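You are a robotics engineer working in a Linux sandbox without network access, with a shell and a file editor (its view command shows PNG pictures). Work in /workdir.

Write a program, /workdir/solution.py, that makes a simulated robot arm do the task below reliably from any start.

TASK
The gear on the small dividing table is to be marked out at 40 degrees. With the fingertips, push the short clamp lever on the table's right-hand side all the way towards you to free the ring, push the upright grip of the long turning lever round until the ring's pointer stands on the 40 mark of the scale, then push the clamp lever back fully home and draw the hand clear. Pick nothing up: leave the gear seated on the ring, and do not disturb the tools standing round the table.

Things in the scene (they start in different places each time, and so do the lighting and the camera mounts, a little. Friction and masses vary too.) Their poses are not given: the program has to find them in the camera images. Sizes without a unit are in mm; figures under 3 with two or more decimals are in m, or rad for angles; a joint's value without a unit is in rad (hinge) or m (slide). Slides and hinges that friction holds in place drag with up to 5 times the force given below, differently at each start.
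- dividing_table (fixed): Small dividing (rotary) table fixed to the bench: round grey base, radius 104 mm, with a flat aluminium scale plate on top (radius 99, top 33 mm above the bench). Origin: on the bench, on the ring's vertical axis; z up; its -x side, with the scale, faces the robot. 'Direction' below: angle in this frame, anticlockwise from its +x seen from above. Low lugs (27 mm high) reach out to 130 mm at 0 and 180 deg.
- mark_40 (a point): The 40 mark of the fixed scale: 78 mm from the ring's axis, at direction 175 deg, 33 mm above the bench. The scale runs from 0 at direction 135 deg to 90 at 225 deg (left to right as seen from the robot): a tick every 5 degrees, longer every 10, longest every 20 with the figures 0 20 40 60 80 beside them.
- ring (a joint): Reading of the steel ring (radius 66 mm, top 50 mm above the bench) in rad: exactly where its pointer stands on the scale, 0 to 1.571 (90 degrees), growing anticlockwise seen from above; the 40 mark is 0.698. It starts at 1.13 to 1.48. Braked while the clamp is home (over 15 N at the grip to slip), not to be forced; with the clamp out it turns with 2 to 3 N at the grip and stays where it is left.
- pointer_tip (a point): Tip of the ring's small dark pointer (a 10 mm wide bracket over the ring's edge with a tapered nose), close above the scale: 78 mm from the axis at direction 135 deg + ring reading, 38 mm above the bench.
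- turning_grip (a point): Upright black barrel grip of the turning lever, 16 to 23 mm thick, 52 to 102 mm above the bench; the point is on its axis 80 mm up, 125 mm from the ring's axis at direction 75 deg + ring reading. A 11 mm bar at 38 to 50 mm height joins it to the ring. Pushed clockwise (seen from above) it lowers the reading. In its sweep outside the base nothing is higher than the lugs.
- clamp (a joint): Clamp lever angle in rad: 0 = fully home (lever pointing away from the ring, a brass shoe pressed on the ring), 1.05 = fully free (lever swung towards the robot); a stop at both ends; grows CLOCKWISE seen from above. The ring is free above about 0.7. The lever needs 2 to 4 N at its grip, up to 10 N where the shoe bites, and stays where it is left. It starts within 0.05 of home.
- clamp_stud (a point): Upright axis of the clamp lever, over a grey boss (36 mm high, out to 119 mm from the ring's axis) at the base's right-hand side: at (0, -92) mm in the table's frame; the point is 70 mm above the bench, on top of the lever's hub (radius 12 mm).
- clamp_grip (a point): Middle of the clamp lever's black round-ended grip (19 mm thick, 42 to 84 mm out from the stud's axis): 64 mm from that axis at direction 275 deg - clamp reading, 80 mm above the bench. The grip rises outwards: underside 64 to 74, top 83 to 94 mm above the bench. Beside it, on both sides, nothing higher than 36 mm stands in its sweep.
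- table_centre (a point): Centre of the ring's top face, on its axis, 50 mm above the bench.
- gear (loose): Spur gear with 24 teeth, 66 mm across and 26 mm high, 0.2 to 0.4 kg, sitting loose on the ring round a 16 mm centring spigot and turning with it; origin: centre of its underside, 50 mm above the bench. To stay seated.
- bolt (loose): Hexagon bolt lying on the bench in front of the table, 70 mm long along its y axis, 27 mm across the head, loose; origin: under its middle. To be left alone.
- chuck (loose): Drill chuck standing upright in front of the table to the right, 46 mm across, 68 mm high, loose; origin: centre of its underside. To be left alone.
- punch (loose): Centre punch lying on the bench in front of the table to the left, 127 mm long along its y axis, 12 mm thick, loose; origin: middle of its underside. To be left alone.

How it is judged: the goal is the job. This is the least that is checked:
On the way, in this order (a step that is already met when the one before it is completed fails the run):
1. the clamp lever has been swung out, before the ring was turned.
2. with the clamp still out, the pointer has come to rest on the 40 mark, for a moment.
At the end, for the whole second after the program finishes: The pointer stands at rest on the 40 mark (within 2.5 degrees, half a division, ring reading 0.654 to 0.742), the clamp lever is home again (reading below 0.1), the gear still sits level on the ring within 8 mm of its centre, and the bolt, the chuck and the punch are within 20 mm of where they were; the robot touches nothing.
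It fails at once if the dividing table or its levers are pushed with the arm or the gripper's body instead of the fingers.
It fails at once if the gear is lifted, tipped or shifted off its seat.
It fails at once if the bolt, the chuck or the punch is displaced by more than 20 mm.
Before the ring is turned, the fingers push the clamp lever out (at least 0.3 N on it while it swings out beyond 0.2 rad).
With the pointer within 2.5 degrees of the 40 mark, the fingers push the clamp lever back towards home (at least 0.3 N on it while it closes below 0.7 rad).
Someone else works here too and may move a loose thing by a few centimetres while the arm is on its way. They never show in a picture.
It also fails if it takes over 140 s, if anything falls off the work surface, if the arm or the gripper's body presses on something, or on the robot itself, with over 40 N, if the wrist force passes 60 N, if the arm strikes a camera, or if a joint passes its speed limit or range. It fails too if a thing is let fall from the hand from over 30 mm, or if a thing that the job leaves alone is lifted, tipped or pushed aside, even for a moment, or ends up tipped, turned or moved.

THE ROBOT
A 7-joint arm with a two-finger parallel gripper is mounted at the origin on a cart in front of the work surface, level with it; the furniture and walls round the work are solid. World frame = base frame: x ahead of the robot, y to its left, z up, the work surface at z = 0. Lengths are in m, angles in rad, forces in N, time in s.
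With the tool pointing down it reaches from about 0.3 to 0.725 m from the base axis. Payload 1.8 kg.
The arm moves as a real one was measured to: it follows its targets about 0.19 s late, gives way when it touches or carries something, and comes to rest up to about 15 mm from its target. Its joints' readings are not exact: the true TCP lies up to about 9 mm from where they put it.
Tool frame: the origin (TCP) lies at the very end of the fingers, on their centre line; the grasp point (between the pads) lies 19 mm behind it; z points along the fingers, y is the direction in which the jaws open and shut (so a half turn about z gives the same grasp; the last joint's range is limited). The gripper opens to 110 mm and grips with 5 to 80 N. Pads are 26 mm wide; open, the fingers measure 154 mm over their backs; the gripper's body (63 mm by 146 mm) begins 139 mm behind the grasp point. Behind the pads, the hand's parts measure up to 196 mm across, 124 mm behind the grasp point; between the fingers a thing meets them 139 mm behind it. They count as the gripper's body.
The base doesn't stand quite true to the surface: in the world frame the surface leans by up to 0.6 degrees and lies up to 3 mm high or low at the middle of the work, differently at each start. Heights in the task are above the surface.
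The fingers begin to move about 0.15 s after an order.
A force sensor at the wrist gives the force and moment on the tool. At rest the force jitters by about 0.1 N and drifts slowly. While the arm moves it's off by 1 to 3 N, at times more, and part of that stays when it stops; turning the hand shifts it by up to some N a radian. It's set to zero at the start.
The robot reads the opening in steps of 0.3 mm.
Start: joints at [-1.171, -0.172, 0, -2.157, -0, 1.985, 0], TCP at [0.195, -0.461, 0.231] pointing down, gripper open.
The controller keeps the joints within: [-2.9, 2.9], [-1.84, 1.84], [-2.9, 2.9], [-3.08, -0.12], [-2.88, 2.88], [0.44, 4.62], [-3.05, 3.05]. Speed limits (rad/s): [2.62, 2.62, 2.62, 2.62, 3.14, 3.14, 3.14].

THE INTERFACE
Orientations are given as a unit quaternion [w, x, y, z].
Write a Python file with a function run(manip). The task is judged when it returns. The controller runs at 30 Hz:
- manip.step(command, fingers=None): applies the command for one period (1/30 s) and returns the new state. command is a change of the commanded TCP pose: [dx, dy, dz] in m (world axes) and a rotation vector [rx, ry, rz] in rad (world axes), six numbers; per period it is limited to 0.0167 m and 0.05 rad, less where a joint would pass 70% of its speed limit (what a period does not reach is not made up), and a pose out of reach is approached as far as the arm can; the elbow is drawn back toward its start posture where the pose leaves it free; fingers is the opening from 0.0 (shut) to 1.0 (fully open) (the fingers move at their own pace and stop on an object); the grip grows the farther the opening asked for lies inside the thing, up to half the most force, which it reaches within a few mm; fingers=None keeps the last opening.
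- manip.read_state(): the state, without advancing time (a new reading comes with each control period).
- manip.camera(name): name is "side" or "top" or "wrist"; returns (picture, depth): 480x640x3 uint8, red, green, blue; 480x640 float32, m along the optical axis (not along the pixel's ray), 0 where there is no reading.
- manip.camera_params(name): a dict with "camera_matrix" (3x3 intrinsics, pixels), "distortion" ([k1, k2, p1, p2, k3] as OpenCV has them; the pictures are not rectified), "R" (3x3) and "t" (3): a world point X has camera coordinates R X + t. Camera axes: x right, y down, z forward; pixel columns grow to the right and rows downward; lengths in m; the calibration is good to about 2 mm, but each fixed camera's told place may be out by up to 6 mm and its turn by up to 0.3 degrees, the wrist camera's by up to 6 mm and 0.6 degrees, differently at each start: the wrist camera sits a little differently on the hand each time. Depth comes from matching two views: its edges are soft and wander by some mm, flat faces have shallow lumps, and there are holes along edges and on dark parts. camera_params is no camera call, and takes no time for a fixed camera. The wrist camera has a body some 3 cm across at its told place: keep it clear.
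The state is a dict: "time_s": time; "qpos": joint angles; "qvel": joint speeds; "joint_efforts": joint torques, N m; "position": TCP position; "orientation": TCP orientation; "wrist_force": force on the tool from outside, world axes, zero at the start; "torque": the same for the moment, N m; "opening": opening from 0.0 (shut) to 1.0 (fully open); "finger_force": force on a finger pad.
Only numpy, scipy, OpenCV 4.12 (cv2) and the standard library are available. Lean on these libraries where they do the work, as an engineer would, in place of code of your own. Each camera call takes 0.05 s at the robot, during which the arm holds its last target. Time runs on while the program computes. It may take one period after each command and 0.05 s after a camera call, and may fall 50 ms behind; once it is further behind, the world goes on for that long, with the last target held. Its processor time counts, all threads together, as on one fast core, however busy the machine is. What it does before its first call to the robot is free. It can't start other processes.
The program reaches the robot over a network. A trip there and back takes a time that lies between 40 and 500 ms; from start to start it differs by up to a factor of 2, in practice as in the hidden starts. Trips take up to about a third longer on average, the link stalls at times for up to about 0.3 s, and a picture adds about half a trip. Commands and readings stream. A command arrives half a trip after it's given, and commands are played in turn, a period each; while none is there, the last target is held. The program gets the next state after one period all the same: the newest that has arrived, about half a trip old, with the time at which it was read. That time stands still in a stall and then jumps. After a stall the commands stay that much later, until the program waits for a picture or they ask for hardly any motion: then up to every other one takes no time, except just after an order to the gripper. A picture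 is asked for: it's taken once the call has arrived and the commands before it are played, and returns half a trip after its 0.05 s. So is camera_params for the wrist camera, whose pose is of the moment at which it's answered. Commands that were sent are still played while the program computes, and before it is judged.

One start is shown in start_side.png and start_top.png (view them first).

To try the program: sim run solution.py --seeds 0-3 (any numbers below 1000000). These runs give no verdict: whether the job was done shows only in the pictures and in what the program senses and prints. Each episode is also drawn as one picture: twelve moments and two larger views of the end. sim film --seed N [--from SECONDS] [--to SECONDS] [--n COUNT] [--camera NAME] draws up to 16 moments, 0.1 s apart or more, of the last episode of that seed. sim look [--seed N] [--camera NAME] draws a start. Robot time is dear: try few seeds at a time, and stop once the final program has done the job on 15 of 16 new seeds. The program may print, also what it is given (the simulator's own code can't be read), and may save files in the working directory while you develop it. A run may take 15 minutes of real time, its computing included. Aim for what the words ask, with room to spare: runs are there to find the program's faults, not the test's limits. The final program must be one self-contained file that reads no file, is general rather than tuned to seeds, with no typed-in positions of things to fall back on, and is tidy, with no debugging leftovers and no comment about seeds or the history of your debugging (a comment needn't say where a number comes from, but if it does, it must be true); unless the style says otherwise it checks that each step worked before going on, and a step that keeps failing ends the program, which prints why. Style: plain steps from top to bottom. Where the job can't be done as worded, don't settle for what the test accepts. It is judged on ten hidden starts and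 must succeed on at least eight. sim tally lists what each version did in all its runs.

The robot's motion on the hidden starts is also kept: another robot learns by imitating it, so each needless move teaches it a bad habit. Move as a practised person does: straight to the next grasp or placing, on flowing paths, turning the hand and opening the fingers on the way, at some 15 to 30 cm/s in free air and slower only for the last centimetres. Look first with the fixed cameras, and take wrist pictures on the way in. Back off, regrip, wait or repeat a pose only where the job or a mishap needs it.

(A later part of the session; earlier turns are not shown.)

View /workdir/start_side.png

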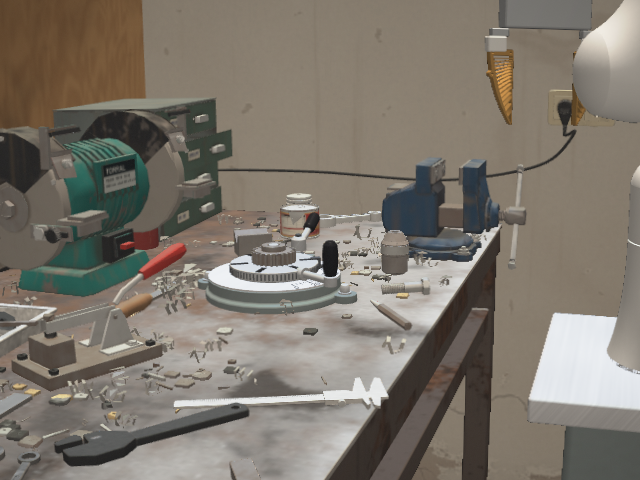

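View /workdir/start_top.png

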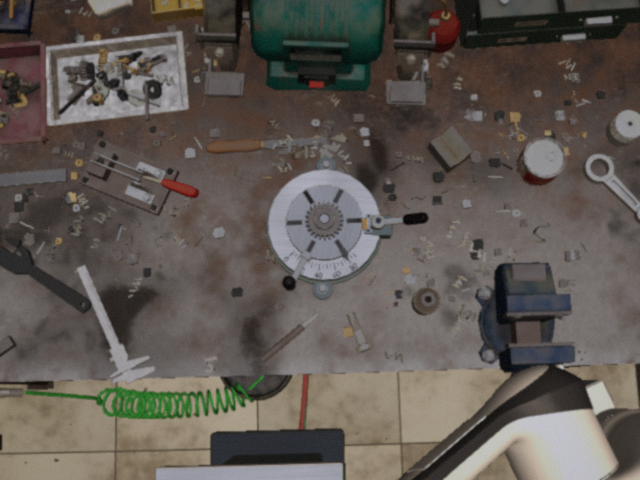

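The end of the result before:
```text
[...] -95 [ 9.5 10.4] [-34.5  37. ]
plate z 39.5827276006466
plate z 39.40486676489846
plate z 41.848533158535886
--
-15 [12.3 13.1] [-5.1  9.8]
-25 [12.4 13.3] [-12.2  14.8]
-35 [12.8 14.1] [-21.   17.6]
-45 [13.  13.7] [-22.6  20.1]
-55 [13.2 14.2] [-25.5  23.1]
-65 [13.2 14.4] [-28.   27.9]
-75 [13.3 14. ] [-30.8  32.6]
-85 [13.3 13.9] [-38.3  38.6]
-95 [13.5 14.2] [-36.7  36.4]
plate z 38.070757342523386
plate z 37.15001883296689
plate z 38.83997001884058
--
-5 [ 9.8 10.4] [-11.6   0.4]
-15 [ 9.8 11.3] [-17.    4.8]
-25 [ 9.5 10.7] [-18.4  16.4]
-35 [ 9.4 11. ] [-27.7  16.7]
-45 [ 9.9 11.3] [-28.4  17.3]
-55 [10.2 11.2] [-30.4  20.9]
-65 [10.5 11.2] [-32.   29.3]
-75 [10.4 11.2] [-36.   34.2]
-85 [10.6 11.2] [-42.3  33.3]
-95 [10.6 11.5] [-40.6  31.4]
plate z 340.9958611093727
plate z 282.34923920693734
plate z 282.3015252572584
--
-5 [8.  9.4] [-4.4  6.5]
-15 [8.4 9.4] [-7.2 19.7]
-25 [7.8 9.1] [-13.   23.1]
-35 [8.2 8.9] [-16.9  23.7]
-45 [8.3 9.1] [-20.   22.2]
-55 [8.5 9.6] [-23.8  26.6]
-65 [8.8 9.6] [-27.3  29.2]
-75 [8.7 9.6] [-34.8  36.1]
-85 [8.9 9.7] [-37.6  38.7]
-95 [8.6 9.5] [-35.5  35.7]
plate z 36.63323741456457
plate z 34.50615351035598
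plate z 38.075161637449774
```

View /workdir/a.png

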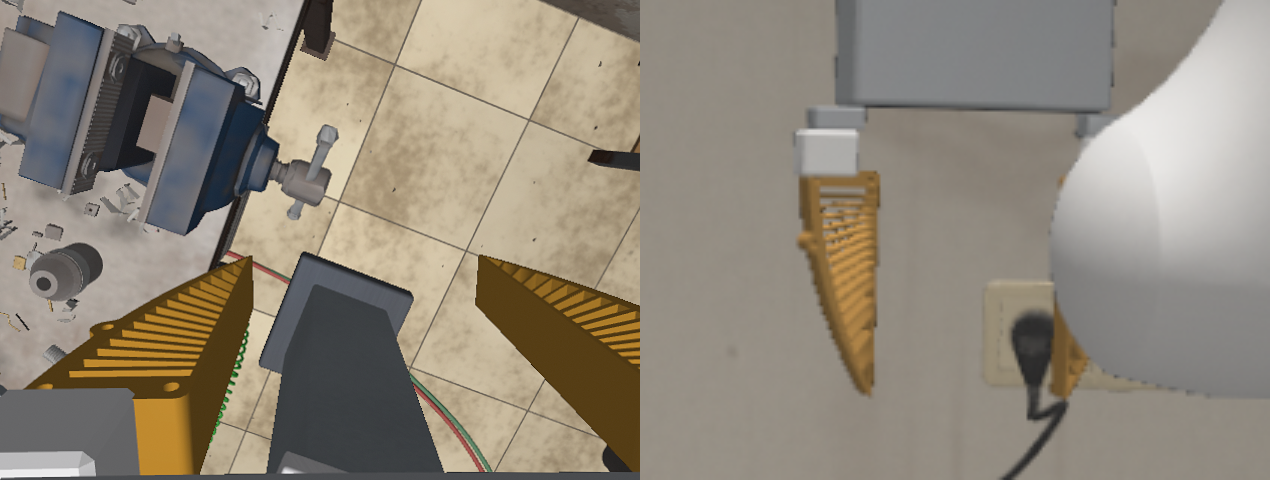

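```bash
cd /workdir; cat > per.py <<'E'
import cv2
import numpy as np
from scipy.optimize import least_squares
from scipy.spatial.transform import Rotation

rad = np.radians
PLATE_R, PLATE_Z = 0.099, 0.033
RING_R, RING_Z = 0.066, 0.050
STUD = np.array([0.0, -0.092, 0.0])

def polar(r, angle, z):
    r, angle, z = np.broadcast_arrays(r, angle, z)
    return np.stack([r * np.cos(angle), r * np.sin(angle), z], -1)

class View:
    def __init__(self, picture, depth, K, distortion, R, t):
        self.picture, self.depth = picture, depth
        self.grey = cv2.cvtColor(picture, cv2.COLOR_RGB2GRAY).astype(np.float32)
        self.K, self.distortion, self.R, self.t = K, distortion, R, t
    def pixels(self, points):
        cam = points @ self.R.T + self.t
        xy = cam[..., :2] / cam[..., 2:]
        xy = xy * (1 + self.distortion[0] * (xy ** 2).sum(-1, keepdims=True))
        return xy * np.diag(self.K)[:2] + self.K[:2, 2]
    def sample(self, points):
        uv = self.pixels(points).astype(np.float32)
        out = cv2.remap(self.grey, uv.reshape(len(uv), -1, 2), None, cv2.INTER_LINEAR, borderValue=np.nan)
        return out.reshape(points.shape[:-1])
    def cloud(self, stride):
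        v, u = np.nonzero(self.depth[::stride, ::stride])
        v, u = v * stride, u * stride
        xy = cv2.undistortPoints(np.stack([u, v], -1)[:, None].astype(float), self.K, self.distortion)[:, 0]
        return (np.c_[xy, np.ones(len(xy))] * self.depth[v, u, None] - self.t) @ self.R
E
cat > c5.py <<'E'
import pickle,glob
from per import *
D=[pickle.load(open(f,'rb')) for f in sorted(glob.glob('data/d_*.pk'))]
rows=[]
for d in D:
  for w in d['w'][3:]:
    P=w[2];V=View(w[0],w[1],P['camera_matrix'],P['distortion'],P['R'],P['t'])
    X=V.cloud(3); m=(X[:,2]>.03)&(X[:,2]<.09)
    c=np.array([.56,-.13]) 
    t=d['top'];P=t[2];T=View(t[0],t[1],P['camera_matrix'],P['distortion'],P['R'],P['t']).cloud(2)
    c=np.median(T[(T[:,2]>.035)&(abs(T[:,0]-.58)<.14)&(abs(T[:,1]+.13)<.14)],0)[:2]
    for win in (.02,.01,.004,.003):
        r=np.hypot(*(X[:,:2]-c).T); z=np.median(X[(r>.075)&(r<.093)&(X[:,2]<.1),2])
        a=rad(np.arange(0,360,3))[:,None];rr=.099+np.arange(-win,win,.0003)
        g=V.sample(np.r_[c,z]+polar(rr,a,0)); e=g[:,:-2]-g[:,2:]; ok=np.isfinite(e).all(1)
        pts=c+polar(rr[1+np.argmax(e[ok],1)],a[ok,0],0)[:,:2]
        s=least_squares(lambda p:np.hypot(*(pts-p[:2]).T)-p[2],np.r_[c,.099],loss='cauchy',f_scale=.001).x;c=s[:2]
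    print(s,z)
    a=rad(np.arange(260,110,-.1))[None]
    rows.append(V.sample(np.r_[c,z]+polar(np.arange(.06,.105,.0002)[:,None],a,0)))
    rows.append(V.sample(np.r_[c,z+.017]+polar(np.arange(.03,.07,.0002)[:,None],a,0)))
cv2.imwrite('a.png',np.nan_to_num(np.vstack(rows)))
E
python3 c5.py
```

View /workdir/a.png

```text
[ 0.58187196 -0.14356101  0.09839835] 0.04200553372047704
[ 0.55654106 -0.14990227  0.09802554] 0.03875895102628049
[ 0.57773195 -0.07344206  0.09816532] 0.03654298803383818
[ 0.56020912 -0.1421459   0.09770363] 0.03814718099082568
[ WARN:0@0.820] global loadsave.cpp:1063 imwrite_ Unsupported depth image for selected encoder is fallbacked to CV_8U.
```

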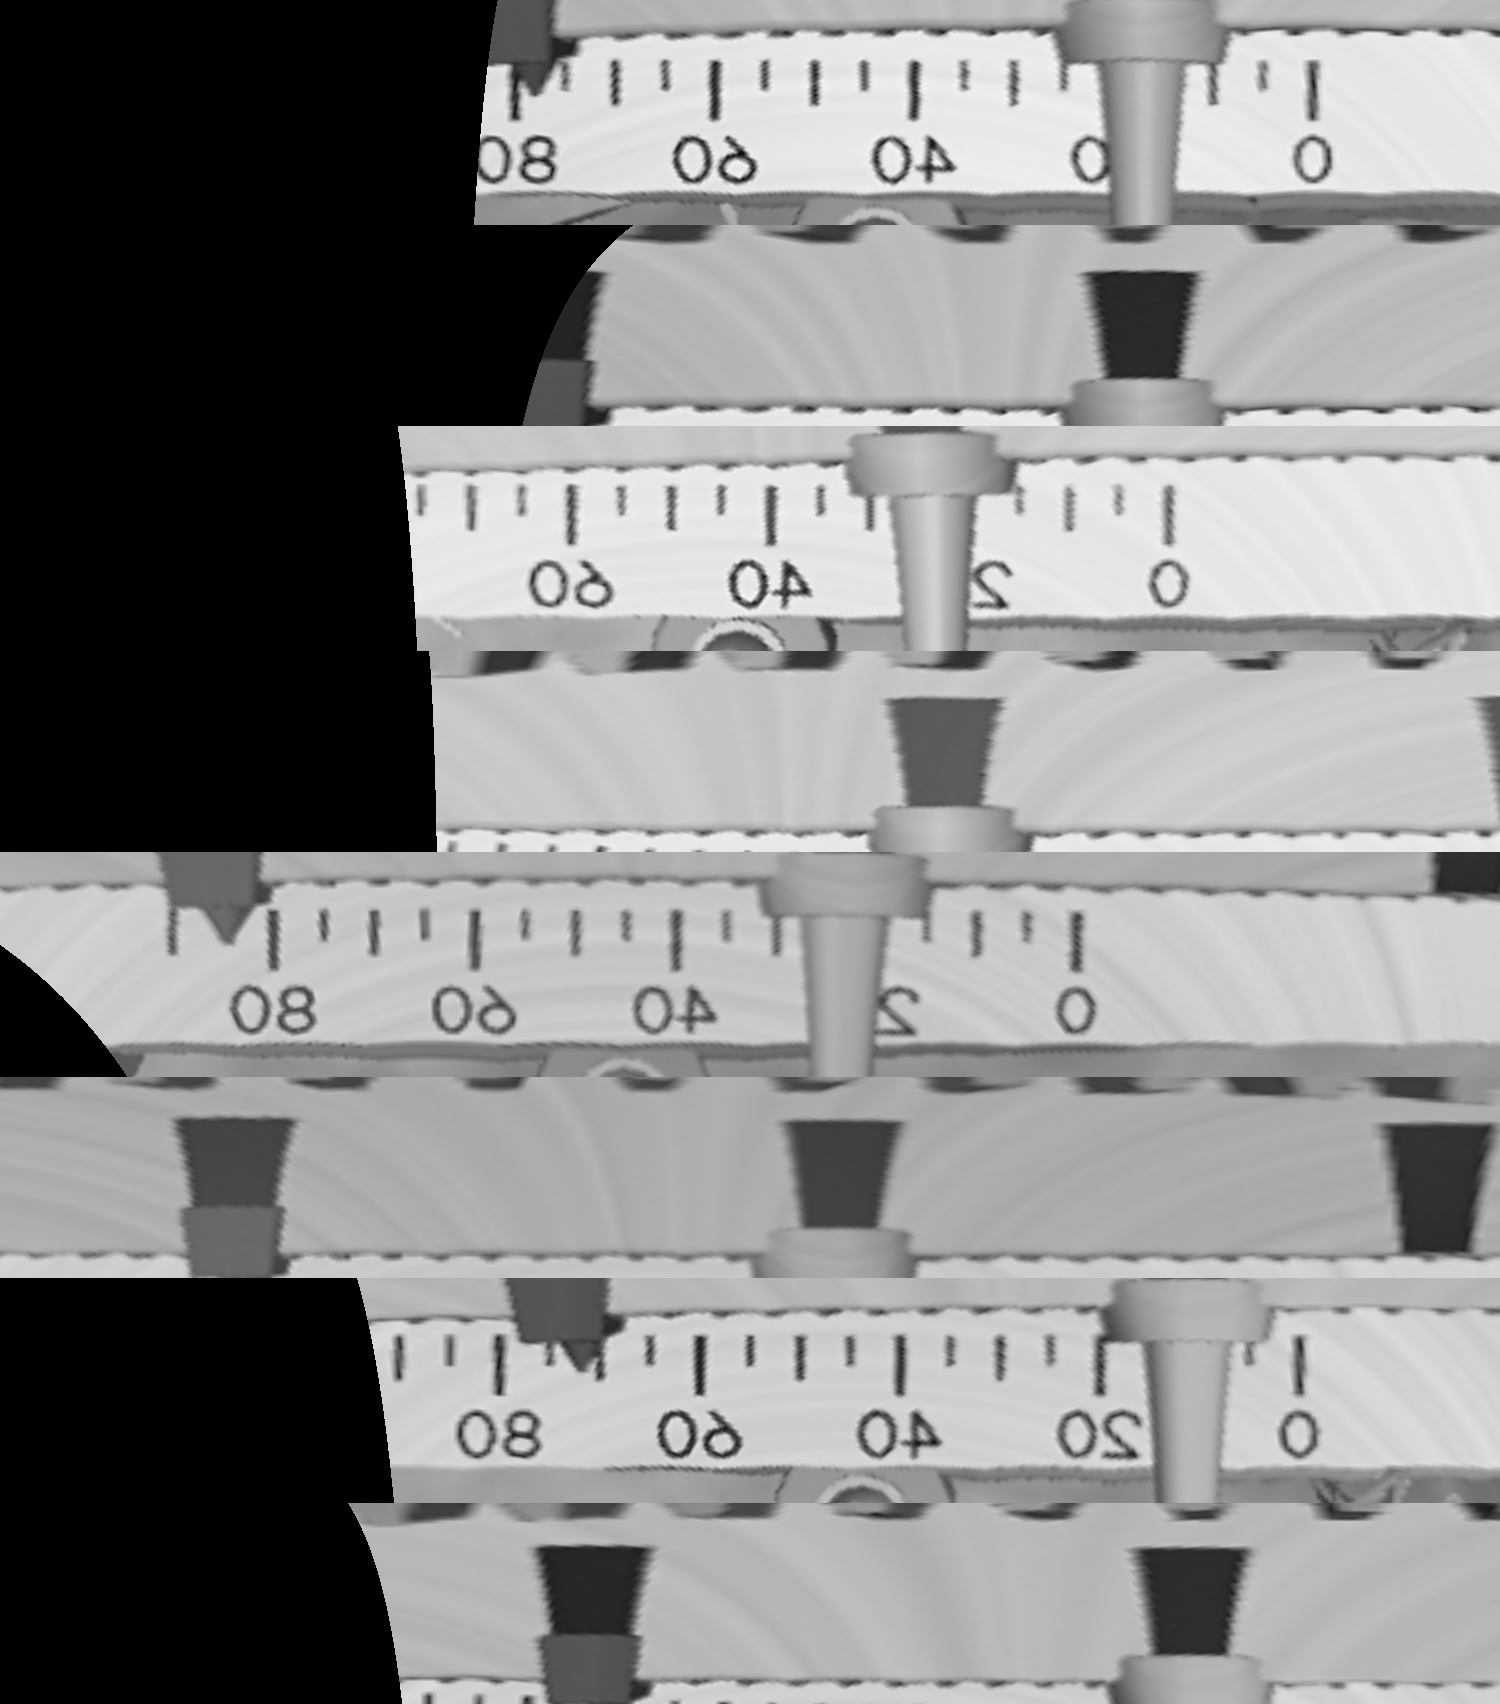

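```bash
cd /workdir; cat > per.py <<'E'
"""Sets the dividing table to 40 degrees: free the clamp, turn the ring, clamp it again."""
from dataclasses import dataclass, replace

import cv2
import numpy as np
from scipy.interpolate import BSpline
from scipy.optimize import least_squares
from scipy.spatial.transform import Rotation

rad, deg = np.radians, np.degrees
RATE = 30.0

# The dividing table, in its own frame (m, rad).
PLATE_R, PLATE_Z = 0.099, 0.033
RING_R, RING_Z = 0.066, 0.050
SCALE_ZERO, MARK = rad(135), rad(40)
GRIP_R, GRIP_ZERO = 0.125, rad(75)
STUD = np.array([0.0, -0.092, 0.0])
CLAMP_ZERO, CLAMP_FREE = rad(275), 1.05
CLAMP_HALF_THICKNESS = 0.0095

FINGER_HALF_WIDTH = 0.013


class Failure(Exception):
    """A step of the job did not work."""


def polar(r, angle, z=0.0):
    r, angle, z = np.broadcast_arrays(r, angle, z)
    return np.stack([r * np.cos(angle), r * np.sin(angle), z], -1)


def rotation_of(state):
    return Rotation.from_quat(np.roll(state["orientation"], -1))


@dataclass
class Table:
    """Pose of the dividing table in the world."""
    origin: np.ndarray
    yaw: float = 0.0

    def world(self, points):
        return points @ Rotation.from_euler("z", self.yaw).as_matrix().T + self.origin

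    def local(self, points):
        return (points - self.origin) @ Rotation.from_euler("z", self.yaw).as_matrix()


# ---------------------------------------------------------------- seeing

class View:
    """A picture with its depth and its camera model."""

    def __init__(self, picture, depth, params):
        self.picture, self.depth = picture, depth
        self.grey = cv2.cvtColor(picture, cv2.COLOR_RGB2GRAY).astype(np.float32)
        self.K, self.distortion = params["camera_matrix"], params["distortion"]
        self.R, self.t = params["R"], params["t"]

    def pixels(self, points):
        cam = points @ self.R.T + self.t
        xy = cam[..., :2] / cam[..., 2:]
        xy = xy * (1 + self.distortion[0] * (xy ** 2).sum(-1, keepdims=True))
        return xy * np.diag(self.K)[:2] + self.K[:2, 2]

    def rays(self, pixels):
        xy = cv2.undistortPoints(np.asarray(pixels, float)[:, None], self.K, self.distortion)[:, 0]
        return np.c_[xy, np.ones(len(xy))]

    def cloud(self, stride):
        v, u = stride * np.array(np.nonzero(self.depth[::stride, ::stride]))
        return (self.rays(np.c_[u, v]) * self.depth[v, u, None] - self.t) @ self.R

    def brightness(self, points):
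        """Grey values at world points; NaN where a point is hidden or outside the picture."""
        uv = self.pixels(points).astype(np.float32).reshape(len(points), -1, 2)
        grey = cv2.remap(self.grey, uv, None, cv2.INTER_LINEAR, borderValue=np.nan)
        depth = cv2.remap(self.depth, uv, None, cv2.INTER_NEAREST)
        distance = (points @ self.R[2] + self.t[2]).reshape(depth.shape)
        grey[(depth > 0) & (depth < distance - 0.035)] = np.nan
        return grey.reshape(points.shape[:-1])


def best_angle(angles, contrast, least, what):
    """The angle with the highest mean contrast; contrast has a row per angle, NaN where unseen."""
    contrast = contrast.reshape(len(angles), -1)
    seen = np.isfinite(contrast).sum(1)
    score = np.nansum(contrast, 1) / np.maximum(seen, 0.3 * contrast.shape[1])
    peak = np.argmax(score)
    if DEBUG: print('   ', what, round(float(score[peak]),2), round(seen[peak]/contrast.shape[1],2))
    if score[peak] < least:
        raise Failure(f"cannot see the {what}")
    weight = np.maximum(score - 0.8 * score[peak], 0) * (abs(angles - angles[peak]) < rad(6))
    return float(np.average(angles, weights=weight))


def darker(feature, side_a, side_b):
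    """By what share a feature is darker than the darker of its two sides."""
    side = np.minimum(side_a, side_b)
    return np.clip((side - feature) / (side + 5), -0.2, 1)


def find_stepped_disc(view):
    """Rough origin of the table: where the height map best matches plate, ring and gear."""
    cell, low, size = 0.004, np.array([0.25, -0.55]), (150, 250)
    points = view.cloud(2)
    index = np.floor((points[:, :2] - low) / cell).astype(int)
    inside = ((index >= 0) & (index < size)).all(1)
    height = np.zeros(size, np.float32)
    height[tuple(index[inside].T)] = np.clip(points[inside, 2], -0.02, 0.12)
    height = cv2.medianBlur(height, 5)
    r = cell * np.hypot(*np.mgrid[-30:31, -30:31])
    model = np.select([r < 0.033, r < RING_R, r < 0.102], [0.076, RING_Z, PLATE_Z]).astype(np.float32)
    match = cv2.matchTemplate(height, model, cv2.TM_CCOEFF_NORMED)
    if DEBUG: print('    match', match.max())
    if match.max() < 0.7:
        raise Failure("cannot find the dividing table")
    return np.r_[low + cell * (np.array(np.unravel_index(match.argmax(), match.shape)) + 30.5), 0.0]


def fit_plate(view, origin, use_depth):
    """Origin of the table from the bright scale plate's edge, its height from the depth if asked."""
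    origin = origin.copy()
    points = view.cloud(5) if use_depth else None
    angles = rad(np.arange(0, 360, 3.0))[:, None]
    for window in (0.022, 0.008, 0.003):
        if use_depth:
            r = np.hypot(*(points - origin)[:, :2].T)
            on_plate = (r > 0.075) & (r < 0.093) & (abs(points[:, 2] - origin[2] - PLATE_Z) < 0.025)
            if on_plate.sum() < 30:
                raise Failure("cannot see the scale plate")
            origin[2] = np.median(points[on_plate, 2]) - PLATE_Z
        radii = PLATE_R + np.linspace(-window, window, 61)
        grey = view.brightness(origin + polar(radii, angles, PLATE_Z))
        seen = np.isfinite(grey).all(1)
        if seen.sum() < 25:
            raise Failure("cannot see the scale plate")
        drop = grey[seen, :-2] - grey[seen, 2:]
        edge = (origin + polar(radii[1 + drop.argmax(1)], angles[seen, 0]))[:, :2]
        fit = least_squares(
            lambda p: np.r_[np.hypot(*(edge - p[:2]).T) - p[2], p[2] - PLATE_R],
            np.r_[origin[:2], PLATE_R], loss="cauchy", f_scale=window / 6)
        origin[:2] = fit.x[:2]
    if DEBUG: print('    plate', (abs(fit.fun) < 0.001).sum(), len(edge), fit.x[2])
    if (abs(fit.fun) < 0.001).sum() < 25 or abs(fit.x[2] - PLATE_R) > 0.004:
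        raise Failure("cannot fit the scale plate's edge")
    return origin


def clamp_grip_contrast(view, place, readings):
    """How well the black clamp grip fits each clamp reading; place maps table points to the world."""
    r = np.linspace(0.052, 0.076, 7)[:, None]
    direction = CLAMP_ZERO - readings[:, None, None]
    axis = STUD + polar(r, direction, 0.080 + 0.25 * (r - 0.064))
    across = polar(np.array([-0.007, -0.0035, 0, 0.0035, 0.007, -0.0125, 0.0125]), direction + np.pi / 2)
    grey = view.brightness(place(axis + across))
    return darker(grey[..., :5], grey[..., 5:6], grey[..., 6:])


def read_clamp(view, table):
    readings = np.arange(-0.2, 1.25, 0.005)
    return best_angle(readings, clamp_grip_contrast(view, table.world, readings), 0.25, "clamp lever")


def read_ring(view, table):
    """Ring reading from its six dark slots, which lie in line with the pointer and the lever."""
    readings = rad(np.arange(28, 88, 0.1))
    direction = (SCALE_ZERO + readings[:, None] + rad(60) * np.arange(6))[..., None, None]
    axis = polar(np.array([0.045, 0.050, 0.055])[:, None], direction, RING_Z)
    across = polar(np.array([-0.003, 0, 0.003, -0.0048, 0.0048]), direction + np.pi / 2)
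    grey = view.brightness(table.world(axis + across))
    return best_angle(readings, darker(grey[..., :3], grey[..., 3:4], grey[..., 4:]), 0.15, "ring's slots")


def yaw_from_ticks(view, table):
    """Yaw of the table from the scale's ticks, within 8 degrees of the yaw believed so far."""
    marks = np.arange(0, 91, 5)
    marks, r = np.array([(m, r) for every, r in ((5, 0.075), (10, 0.0795), (20, 0.0825))
                         for m in marks[marks % every == 0]]).T
    turns = rad(np.arange(-8, 8, 0.1))
    direction = SCALE_ZERO + turns[:, None, None] + rad(marks[:, None] + np.array([0, -1.5, 1.5]))
    grey = view.brightness(table.world(polar(r[:, None], direction, PLATE_Z)))
    return table.yaw + best_angle(turns, darker(*np.moveaxis(grey, -1, 0)), 0.1, "scale's ticks")


def find_table(view):
    """Pose of the table in the top picture; the clamp lever, which starts at home, gives the yaw."""
    origin = fit_plate(view, find_stepped_disc(view), use_depth=False)
    yaws = rad(np.arange(-60, 60, 0.5))
    contrast = clamp_grip_contrast(
        view, lambda p: np.concatenate([Table(origin, yaw).world(p) for yaw in yaws]), np.array([0.025]))
    return Table(origin, best_angle(yaws, contrast, 0.25, "clamp lever"))


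def refine_table(view, table):
    """Pose of the table in a wrist picture."""
    table = replace(table, origin=fit_plate(view, table.origin, use_depth=True))
    return replace(table, yaw=yaw_from_ticks(view, table))


def fingertip_error(view, state):
    """Error of the wrist camera's place, in its own axes, from where it sees the shut fingers' tip."""
    tip = state["position"] + rotation_of(state).apply([FINGER_HALF_WIDTH, 0, 0])
    u, v = np.round(view.pixels(tip)).astype(int)
    red, green, blue = np.moveaxis(view.picture[v - 30:v + 60, u - 40:u + 41].astype(int), -1, 0)
    yellow = ((red > 1.8 * blue + 8) & (green > 1.3 * blue + 4)).astype(np.uint8)
    labels = cv2.connectedComponents(cv2.morphologyEx(yellow, cv2.MORPH_OPEN, np.ones((3, 3))))[1]
    rows, columns = np.nonzero((labels == labels[-1, 40]) & (labels > 0))
    if len(rows) == 0 or rows.min() == 0:
        raise Failure("cannot see the fingertips")
    apex = [u - 40 + columns[rows <= rows.min() + 1].mean(), v - 30 + rows.min() - 0.5]
    expected = view.R @ tip + view.t
    return view.rays([apex])[0] * expected[2] - expected
DEBUG=True
E
cat > c6.py <<'E'
import pickle,glob,time
from per import *
np.set_printoptions(precision=4,suppress=True)
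for f in sorted(glob.glob('data/[cd]_*.pk')):
    d=pickle.load(open(f,'rb'));print(f)
    t0=time.process_time();V=View(*d['top']);T=find_table(V);print('TOP',T.origin,deg(T.yaw),deg(read_ring(V,T)),read_clamp(V,T),time.process_time()-t0)
    for w in d.get('w',[])[1:]:
        try:
            t0=time.process_time()
            V=View(*w[:3]);e=fingertip_error(V,w[3]);V.t=V.t+e;W=refine_table(V,T);print('W',e,W.origin,deg(W.yaw),deg(read_ring(V,W)),time.process_time()-t0);print('  clamp',read_clamp(V,W))
        except Failure as x:print(x)
E
python3 c6.py
```

```text
data/c_1799213347439.pk
    match 0.9321406
    plate 103 117 0.09839966248039757
    clamp lever 0.81 1.0
    ring's slots 0.51 1.0
    clamp lever 0.82 1.0
TOP [ 0.5813 -0.1436  0.    ] -8.194803588792361 76.83771180031995 0.024729326288985914 0.05516521100000005
data/c_1799213347590.pk
    match 0.9313076
    plate 102 118 0.09818355189570599
    clamp lever 0.79 1.0
    ring's slots 0.41 1.0
    clamp lever 0.79 1.0
TOP [ 0.5489 -0.1513  0.    ] 6.362262862083161 82.77239281600018 0.025296608040087584 0.04203764100000007
data/c_1799213347815.pk
    match 0.91777265
    plate 99 116 0.09849997449179436
    clamp lever 0.78 1.0
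    ring's slots 0.5 1.0
    clamp lever 0.78 1.0
TOP [ 0.5635 -0.139   0.    ] -6.982474288392402 71.77770454898676 0.02481464361927813 0.03487979600000002
data/c_1799213348193.pk
    match 0.9164685
    plate 104 120 0.0977316097826993
    clamp lever 0.63 1.0
    ring's slots 0.49 1.0
    clamp lever 0.63 1.0
TOP [ 0.5662 -0.0682  0.    ] 16.00193941578172 83.83319593639338 0.025258588681766045 0.03485792599999993
data/c_1799213354105.pk
    match 0.9178693
    plate 101 120 0.0979381647602788
    clamp lever 0.7 1.0
    ring's slots 0.41 1.0
    clamp lever 0.7 1.0
TOP [ 0.5847 -0.0903  0.    ] -1.9974195149272873 78.89870393887081 0.02405479676164466 0.036868026999999914
data/c_1799213354344.pk
    match 0.9453901
    plate 98 120 0.09787757991398038
    clamp lever 0.75 1.0
    ring's slots 0.44 1.0
    clamp lever 0.75 1.0
TOP [ 0.5877 -0.1158  0.    ] -6.516901003219471 74.48710755042985 0.026097595928023812 0.03694133799999988
data/d_1799213449033.pk
    match 0.9321406
    plate 103 117 0.09839966248039757
    clamp lever 0.81 1.0
    ring's slots 0.51 1.0
    clamp lever 0.82 1.0
TOP [ 0.5813 -0.1436  0.    ] -8.194803588792361 76.83771180031995 0.024729326288985914 0.03396779800000016
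    plate 92 94 0.0981252264613038
    scale's ticks 0.27 0.5
    ring's slots 0.69 1.0
W [0.0015 0.004  0.    ] [ 0.578  -0.1524  0.0058] -6.685975162619243 77.20147053367121 0.024048750000000174
    clamp lever 0.8 1.0
  clamp 0.02466885076101551
    plate 85 88 0.09797354209503711
    scale's ticks 0.22 0.59
    ring's slots 0.67 1.0
W [0.0019 0.004  0.    ] [ 0.5751 -0.1515  0.0049] -6.564665055945898 77.14597527986095 0.026186162000000124
    clamp lever 0.8 0.71
  clamp 0.033176299536679096
    plate 56 57 0.09852668466248755
    scale's ticks 0.51 0.91
    ring's slots 0.75 0.33
W [0.0015 0.004  0.    ] [ 0.5855 -0.146   0.0082] -6.536473836469822 77.5915627580755 0.023971667000000085
    clamp lever 0.0 0.0
cannot see the clamp lever
data/d_1799213449531.pk
    match 0.9313076
    plate 102 118 0.09818355189570599
    clamp lever 0.79 1.0
    ring's slots 0.41 1.0
    clamp lever 0.79 1.0
TOP [ 0.5489 -0.1513  0.    ] 6.362262862083161 82.77239281600018 0.025296608040087584 0.03583273599999992
    plate 82 84 0.09751270973686839
    scale's ticks 0.06 0.06
cannot see the scale's ticks
    plate 76 77 0.09695737312880798
    scale's ticks 0.13 0.12
    ring's slots 0.49 0.67
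W [0.0005 0.001  0.    ] [ 0.5489 -0.1565  0.0031] 8.37190580036558 83.07386859415479 0.0237189069999999
    clamp lever 0.79 1.0
  clamp 0.08150625112871454
    plate 60 61 0.09800131239096528
    scale's ticks 0.46 0.79
    ring's slots 0.54 0.5
W [0.0002 0.0005 0.    ] [ 0.557  -0.1503  0.0057] 7.935918620841653 83.04322246091544 0.02359616600000014
    clamp lever 0.0 0.0
cannot see the clamp lever
data/d_1799213450938.pk
    match 0.9164685
    plate 104 120 0.0977316097826993
    clamp lever 0.63 1.0
    ring's slots 0.49 1.0
    clamp lever 0.63 1.0
TOP [ 0.5662 -0.0682  0.    ] 16.00193941578172 83.83319593639338 0.025258588681766045 0.03424063699999991
    plate 92 96 0.09820386968341484
    scale's ticks 0.34 0.68
    ring's slots 0.4 1.0
W [-0.004  0.003  0.   ] [ 0.5691 -0.0853 -0.0006] 16.69217771122127 84.45271470551862 0.02249888000000011
    clamp lever 0.43 1.0
  clamp -0.011403373935712967
    plate 56 75 0.09772132963600982
    scale's ticks 0.31 0.97
    ring's slots 0.51 1.0
W [-0.004  0.003  0.   ] [ 0.5666 -0.0844 -0.0008] 16.369680833301203 85.12891788768391 0.029018502999999862
    clamp lever 0.67 1.0
  clamp -0.02113986535255258
    plate 81 81 0.09816292913864973
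    scale's ticks 0.44 1.0
    ring's slots 0.55 0.94
W [-0.0039  0.0025  0.    ] [ 0.576  -0.0777  0.003 ] 17.45297547450076 84.32851675161908 0.023742857000000006
    clamp lever 0.0 0.0
cannot see the clamp lever
data/d_1799213451292.pk
    match 0.91777265
    plate 99 116 0.09849997449179436
    clamp lever 0.78 1.0
    ring's slots 0.5 1.0
    clamp lever 0.78 1.0
TOP [ 0.5635 -0.139   0.    ] -6.982474288392402 71.77770454898676 0.02481464361927813 0.0354309650000002
    plate 86 90 0.09742305855844954
    scale's ticks 0.12 0.24
    ring's slots 0.49 0.83
W [0.0014 0.0045 0.    ] [ 0.5588 -0.1528  0.002 ] -5.225670170391454 71.36424327333663 0.02561986100000002
    clamp lever 0.74 1.0
  clamp 0.05927443141823706
    plate 78 82 0.09685257757843409
    scale's ticks 0.22 0.38
    ring's slots 0.51 0.7
W [0.0014 0.0045 0.    ] [ 0.557  -0.1515 -0.0003] -4.836144958623209 71.39141824405145 0.02475842699999986
    clamp lever 0.74 0.29
  clamp 0.07440875142481132
    plate 60 63 0.09774750308680963
    scale's ticks 0.6 1.0
    ring's slots 0.73 0.5
W [0.001 0.004 0.   ] [ 0.5634 -0.1448  0.0042] -4.959648811387367 71.10925642367388 0.02498902100000011
    clamp lever 0.0 0.0
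cannot see the clamp lever
```

```bash
cd /workdir; cat per.py > t1.py; cat >> t1.py <<'E'
DEBUG=False
import pickle,time
np.set_printoptions(precision=1,suppress=True,linewidth=200)
class Arm:
    def __init__(s,m):
        s.m=m;s.state=m.read_state();s.p=s.state['position'].copy();s.R=rotation_of(s.state);s.log=[];s.pics=[]
        P=m.camera_params('wrist');s.P=P;s.Rc=P['R']@s.R.as_matrix();s.tc=P['R']@s.p+P['t'];s.err=None
        x=s.R.apply([1,0,0]);s.yaw=np.arctan2(x[1],x[0])
    def step(s,p,yaw):
        R=Rotation.from_euler('xz',[np.pi,yaw])
        s.state=s.m.step(np.r_[p-s.p,(R*s.R.inv()).as_rotvec()],0.);s.p=p;s.R=R;s.yaw=yaw
        s.log.append(np.r_[s.state['time_s'],p,s.state['position'],s.state['wrist_force'],(rotation_of(s.state)*R.inv()).as_rotvec()])
    def hold(s,T):
        for _ in range(int(T*30)):s.step(s.p,s.yaw)
    def move(s,pts,yaw,T):
        pts=np.array([s.p]+pts);k=len(pts)-1;b=BSpline([0]*(k+1)+[1]*(k+1),pts,k);y0=s.yaw
        for u in np.linspace(0,1,int(T*30))[1:]:
            u=u*u*(3-2*u);s.step(b(u),y0+u*(yaw-y0))
    def look(s):
        s.hold(.4);im=s.m.camera('wrist');s.state=st=s.m.read_state()
        R=s.Rc@rotation_of(st).as_matrix().T;P=dict(s.P,R=R,t=s.tc-R@st['position']);V=View(*im,P)
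        if s.err is None:s.err=fingertip_error(V,st)
        V.t=V.t+s.err;P['t']=V.t;s.pics.append(im+(P,st));return V
def run(m):
    A=Arm(m)
    try: job(m,A)
    finally: pickle.dump(dict(log=A.log,w=A.pics),open('/workdir/data/e_%d.pk'%int(time.time()*1000),'wb'))
def job(m,A):
    T=find_table(View(*m.camera('top'),m.camera_params('top')))
    def cl(c,side,z=.06,r=.066):
        d=CLAMP_ZERO-c
        return T.world(STUD+polar(r,d,z)+polar(side*.0225,d+np.pi/2)),T.yaw+d+np.pi/2-2*np.pi
    def see(tag):
        V=A.look();W=refine_table(V,T)
        try:c=read_clamp(V,W)
        except Failure:c=np.nan
        g=read_ring(V,W)
        print(tag,'t %.1f'%A.state['time_s'],W.origin*1e3,'yaw %.1f ring %.1f clamp %.2f'%(deg(W.yaw),deg(g),c),'tcp',W.local(A.state['position'])*1e3,'err',(A.state['position']-A.p)*1e3,'F',A.state['wrist_force']);return W,g,c
    def cpush(c0,c1,side,speed):
        n=int(abs(c1-c0)/speed*30);st=0
        for c in np.linspace(c0,c1,n):
            A.step(*cl(c,side));F=A.state['wrist_force']
            q=T.local(A.state['position'])-STUD;r=np.hypot(*q[:2]);a=(CLAMP_ZERO-np.arctan2(q[1],q[0])+np.pi)%(2*np.pi)-np.pi+side*np.arcsin(.0225/r)
            st+=1
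            if st%6==0:print('  c %.2f meas %.2f r %.0f z %.0f'%(c,a,np.sqrt(r*r-.0225**2)*1e3,q[2]*1e3),F,A.log[-1][-3:]*57.3)
            if np.linalg.norm(F)>35 or (side>0 and a>1.15) or (side<0 and a<-.1):break
        return c
    p,y=cl(-.2,1,.135);A.move([np.r_[p[:2],.23],p],y,2.6)
    T,g,c=see('hover')
    p,y=cl(-.2,1);A.move([p],y,.9)
    c=cpush(-.2,1.55,1,.4);see('out')
    p,y=cl(.9,1);A.move([p],y,.5)
    def gp(g,z=.065):
        d=GRIP_ZERO+g
        return T.world(polar(GRIP_R,d,z)+polar(.028,d+np.pi/2)),T.yaw+d-np.pi
    h,y=gp(g+.14,.135);A.move([p+[0,0,.11],h+[0,0,.01],h],y,2.)
    T,g,c=see('hover2')
    p,y=gp(g+.14);A.move([p],y,.9);g0=g+.14
    for g1 in (g,rad(60),rad(50),rad(45),rad(42),rad(40)):
        for a in np.linspace(g0,g1,int((g0-g1)/.25*30)):A.step(*gp(a))
        g0=g1;see('ring %.1f'%deg(g1))
    p,y=gp(g0+.1);A.move([p],y,.4)
    h,y=cl(1.25,-1,.135);A.move([p+[0,0,.11],h+[0,0,.01],h],y,2.)
    T,g,c=see('hover3')
    p,y=cl(1.25,-1);A.move([p],y,.9)
    c=cpush(1.25,-.5,-1,.4);see('home')
    p,y=cl(.15,-1);A.move([p],y,.5);A.move([p+[0,0,.08]],y,1);see('end')
E
sim run t1.py --seeds 0-1
```

```text
seed 0: stopped at 10.73 s: the program stopped with an error, or used up its computing time (10.73 s)
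  peaks (forces smoothed over 0.04 s; joint_speed as a share of its limit): {'wrist_N': 11.39, 'joint_speed': 0.19}
  printed:
    Traceback (most recent call last):
      File "/workdir/t1.py", line 242, in run
        try: job(m,A)
             ~~~^^^^^
      File "/workdir/t1.py", line 267, in job
        c=cpush(-.2,1.55,1,.4);see('out')
                               ~~~^^^^^^^
      File "/workdir/t1.py", line 250, in see
        V=A.look();W=refine_table(V,T)
                     ~~~~~~~~~~~~^^^^^
      File "/workdir/t1.py", line 200, in refine_table
        return replace(table, yaw=yaw_from_ticks(view, table))
                                  ~~~~~~~~~~~~~~^^^^^^^^^^^^^
      File "/workdir/t1.py", line 185, in yaw_from_ticks
        return table.yaw + best_angle(turns, darker(*np.moveaxis(grey, -1, 0)), 0.1, "scale's ticks")
                           ~~~~~~~~~~^^^^^^^^^^^^^^^^^^^^^^^^^^^^^^^^^^^^^^^^^^^^^^^^^^^^^^^^^^^^^^^^
      File "/workdir/t1.py", line 94, in best_angle
        raise Failure(f"cannot see the {what}")
    program.Failure: cannot see the scale's ticks
    hover t 4.4 [ 573.4 -153.6    4.1] yaw -7.0 ring 77.5 clamp nan tcp [  35.6 -136.1  128.9] err [-7.7  3.5 -1.9] F [-1.  -0.2 -0.1]
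      c -0.13 meas -0.17 r 61 z 93 [-1.6  0.1 -0.9] [-0.1  0.9  2.7]
      c -0.05 meas -0.13 r 62 z 71 [-1.4 -0.5  0. ] [0.1 1.  7.7]
      c 0.03 meas -0.11 r 63 z 58 [-1.1 -0.3 -0.2] [ 0.3  1.1 12.2]
      c 0.11 meas -0.09 r 66 z 57 [-0.9 -0.   0.5] [ 0.4  0.9 13.8]
      c 0.19 meas -0.05 r 69 z 55 [-0.9 -1.3  0.3] [ 0.5  0.9 14.3]
      c 0.27 meas 0.01 r 69 z 54 [-0.  -0.2 -0.9] [ 0.5  0.8 14.2]
      c 0.35 meas 0.01 r 70 z 54 [ 2.  -0.1 -1.1] [ 0.3  0.3 14.4]
      c 0.43 meas 0.01 r 71 z 54 [ 4.1 -0.6 -2. ] [ 0.  -0.2 14.4]
      c 0.51 meas 0.01 r 72 z 54 [ 6.2 -1.  -2.5] [-0.2 -0.8 14.3]
      c 0.59 meas 0.01 r 73 z 54 [ 7.5 -0.5 -2.1] [-0.5 -1.2 15.6]
      c 0.68 meas 0.04 r 74 z 55 [ 8.7 -1.5 -3.6] [-0.8 -1.6 14.3]
      c 0.76 meas 0.08 r 74 z 55 [ 9.4 -2.3 -4. ] [-1.1 -1.8 14.5]
      c 0.84 meas 0.17 r 74 z 55 [ 8.6 -2.3 -3.4] [-1.1 -1.6 14.9]
      c 0.92 meas 0.28 r 73 z 54 [ 7.3 -3.5 -3.6] [-1.2 -1.3 14.6]
      c 1.00 meas 0.39 r 73 z 54 [ 6.5 -3.3 -3.1] [-1.2 -1.  14.4]
      c 1.08 meas 0.48 r 72 z 54 [ 6.4 -4.4 -3. ] [-1.3 -0.9 14.2]
      c 1.16 meas 0.56 r 72 z 54 [ 6.3 -5.6 -3.9] [-1.3 -0.8 14.2]
      c 1.24 meas 0.64 r 72 z 54 [ 5.9 -5.2 -4.4] [-1.4 -0.7 14.1]
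      c 1.32 meas 0.71 r 72 z 54 [ 5.7 -6.2 -3. ] [-1.4 -0.6 14.5]
      c 1.40 meas 0.79 r 72 z 54 [ 4.7 -7.  -3.9] [-1.4 -0.5 14. ]
      c 1.48 meas 0.86 r 72 z 54 [ 4.5 -7.5 -3.2] [-1.3 -0.4 14.9]
seed 1: stopped at 11.97 s: the program stopped with an error, or used up its computing time (11.97 s)
  peaks (forces smoothed over 0.04 s; joint_speed as a share of its limit): {'wrist_N': 10.4, 'joint_speed': 0.22}
  printed:
    Traceback (most recent call last):
      File "/workdir/t1.py", line 242, in run
        try: job(m,A)
             ~~~^^^^^
      File "/workdir/t1.py", line 267, in job
        c=cpush(-.2,1.55,1,.4);see('out')
                               ~~~^^^^^^^
      File "/workdir/t1.py", line 250, in see
        V=A.look();W=refine_table(V,T)
                     ~~~~~~~~~~~~^^^^^
      File "/workdir/t1.py", line 199, in refine_table
        table = replace(table, origin=fit_plate(view, table.origin, use_depth=True))
                                      ~~~~~~~~~^^^^^^^^^^^^^^^^^^^^^^^^^^^^^^^^^^^^
      File "/workdir/t1.py", line 139, in fit_plate
        raise Failure("cannot see the scale plate")
    program.Failure: cannot see the scale plate
    hover t 5.1 [569.4 -89.   -0.6] yaw 16.3 ring 83.3 clamp nan tcp [  34.2 -125.3  133.3] err [-8.5  0.6 -2.2] F [0.1 1.3 0.1]
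      c -0.13 meas -0.19 r 50 z 113 [-0.1  1.1  0.9] [-0.3  0.8  3.1]
      c -0.05 meas -0.15 r 55 z 89 [-0.6  1.  -0.6] [-0.1  0.9  7.8]
      c 0.03 meas -0.11 r 60 z 63 [-0.1  1.3 -0.6] [ 0.1  1.1 12.5]
      c 0.11 meas -0.10 r 61 z 57 [0.  1.1 0.8] [ 0.3  1.1 16.6]
      c 0.19 meas -0.06 r 64 z 56 [0.4 1.9 0.3] [ 0.4  0.8 17.7]
      c 0.27 meas -0.05 r 66 z 56 [0.7 2.8 0.3] [ 0.5  0.6 18.3]
      c 0.35 meas -0.04 r 68 z 55 [1.7 2.6 0.8] [ 0.6  0.3 18.2]
      c 0.43 meas -0.03 r 68 z 55 [3.1 3.2 0.2] [ 0.6  0.  19.7]
      c 0.51 meas -0.03 r 70 z 56 [ 5.4  3.  -0. ] [ 0.6 -0.6 19. ]
      c 0.59 meas -0.03 r 70 z 56 [ 6.8  4.1 -0.6] [ 0.5 -0.9 20.2]
      c 0.68 meas 0.01 r 71 z 56 [ 7.4  3.7 -1. ] [ 0.4 -1.3 20.1]
      c 0.76 meas 0.07 r 70 z 56 [ 7.   2.8 -1.2] [ 0.3 -1.3 20.9]
      c 0.84 meas 0.19 r 69 z 56 [ 6.9  2.8 -1.4] [ 0.2 -1.1 20.1]
      c 0.92 meas 0.27 r 69 z 56 [ 6.7  2.  -1.4] [ 0.1 -1.  21. ]
      c 1.00 meas 0.37 r 69 z 56 [ 5.7  1.9 -1.7] [-0.  -0.9 21. ]
      c 1.08 meas 0.45 r 69 z 56 [ 6.1  1.2 -0.7] [-0.2 -0.8 20.8]
      c 1.16 meas 0.55 r 69 z 56 [ 5.9 -0.1 -1.2] [-0.3 -0.8 20. ]
      c 1.24 meas 0.61 r 69 z 56 [ 6.4  0.5 -1.1] [-0.5 -0.8 20.8]
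      c 1.32 meas 0.69 r 68 z 56 [ 6.5 -0.4 -0.8] [-0.6 -0.8 20.6]
      c 1.40 meas 0.77 r 69 z 56 [ 6.1 -1.2 -2. ] [-0.8 -0.7 20.2]
      c 1.48 meas 0.83 r 69 z 57 [ 6.7 -1.8 -1.2] [-0.8 -0.7 20.9]
seed 0 drawn, picture: /workdir/pics/film_12_0.png
seed 1 drawn, picture: /workdir/pics/film_12_1.png
2 run
```

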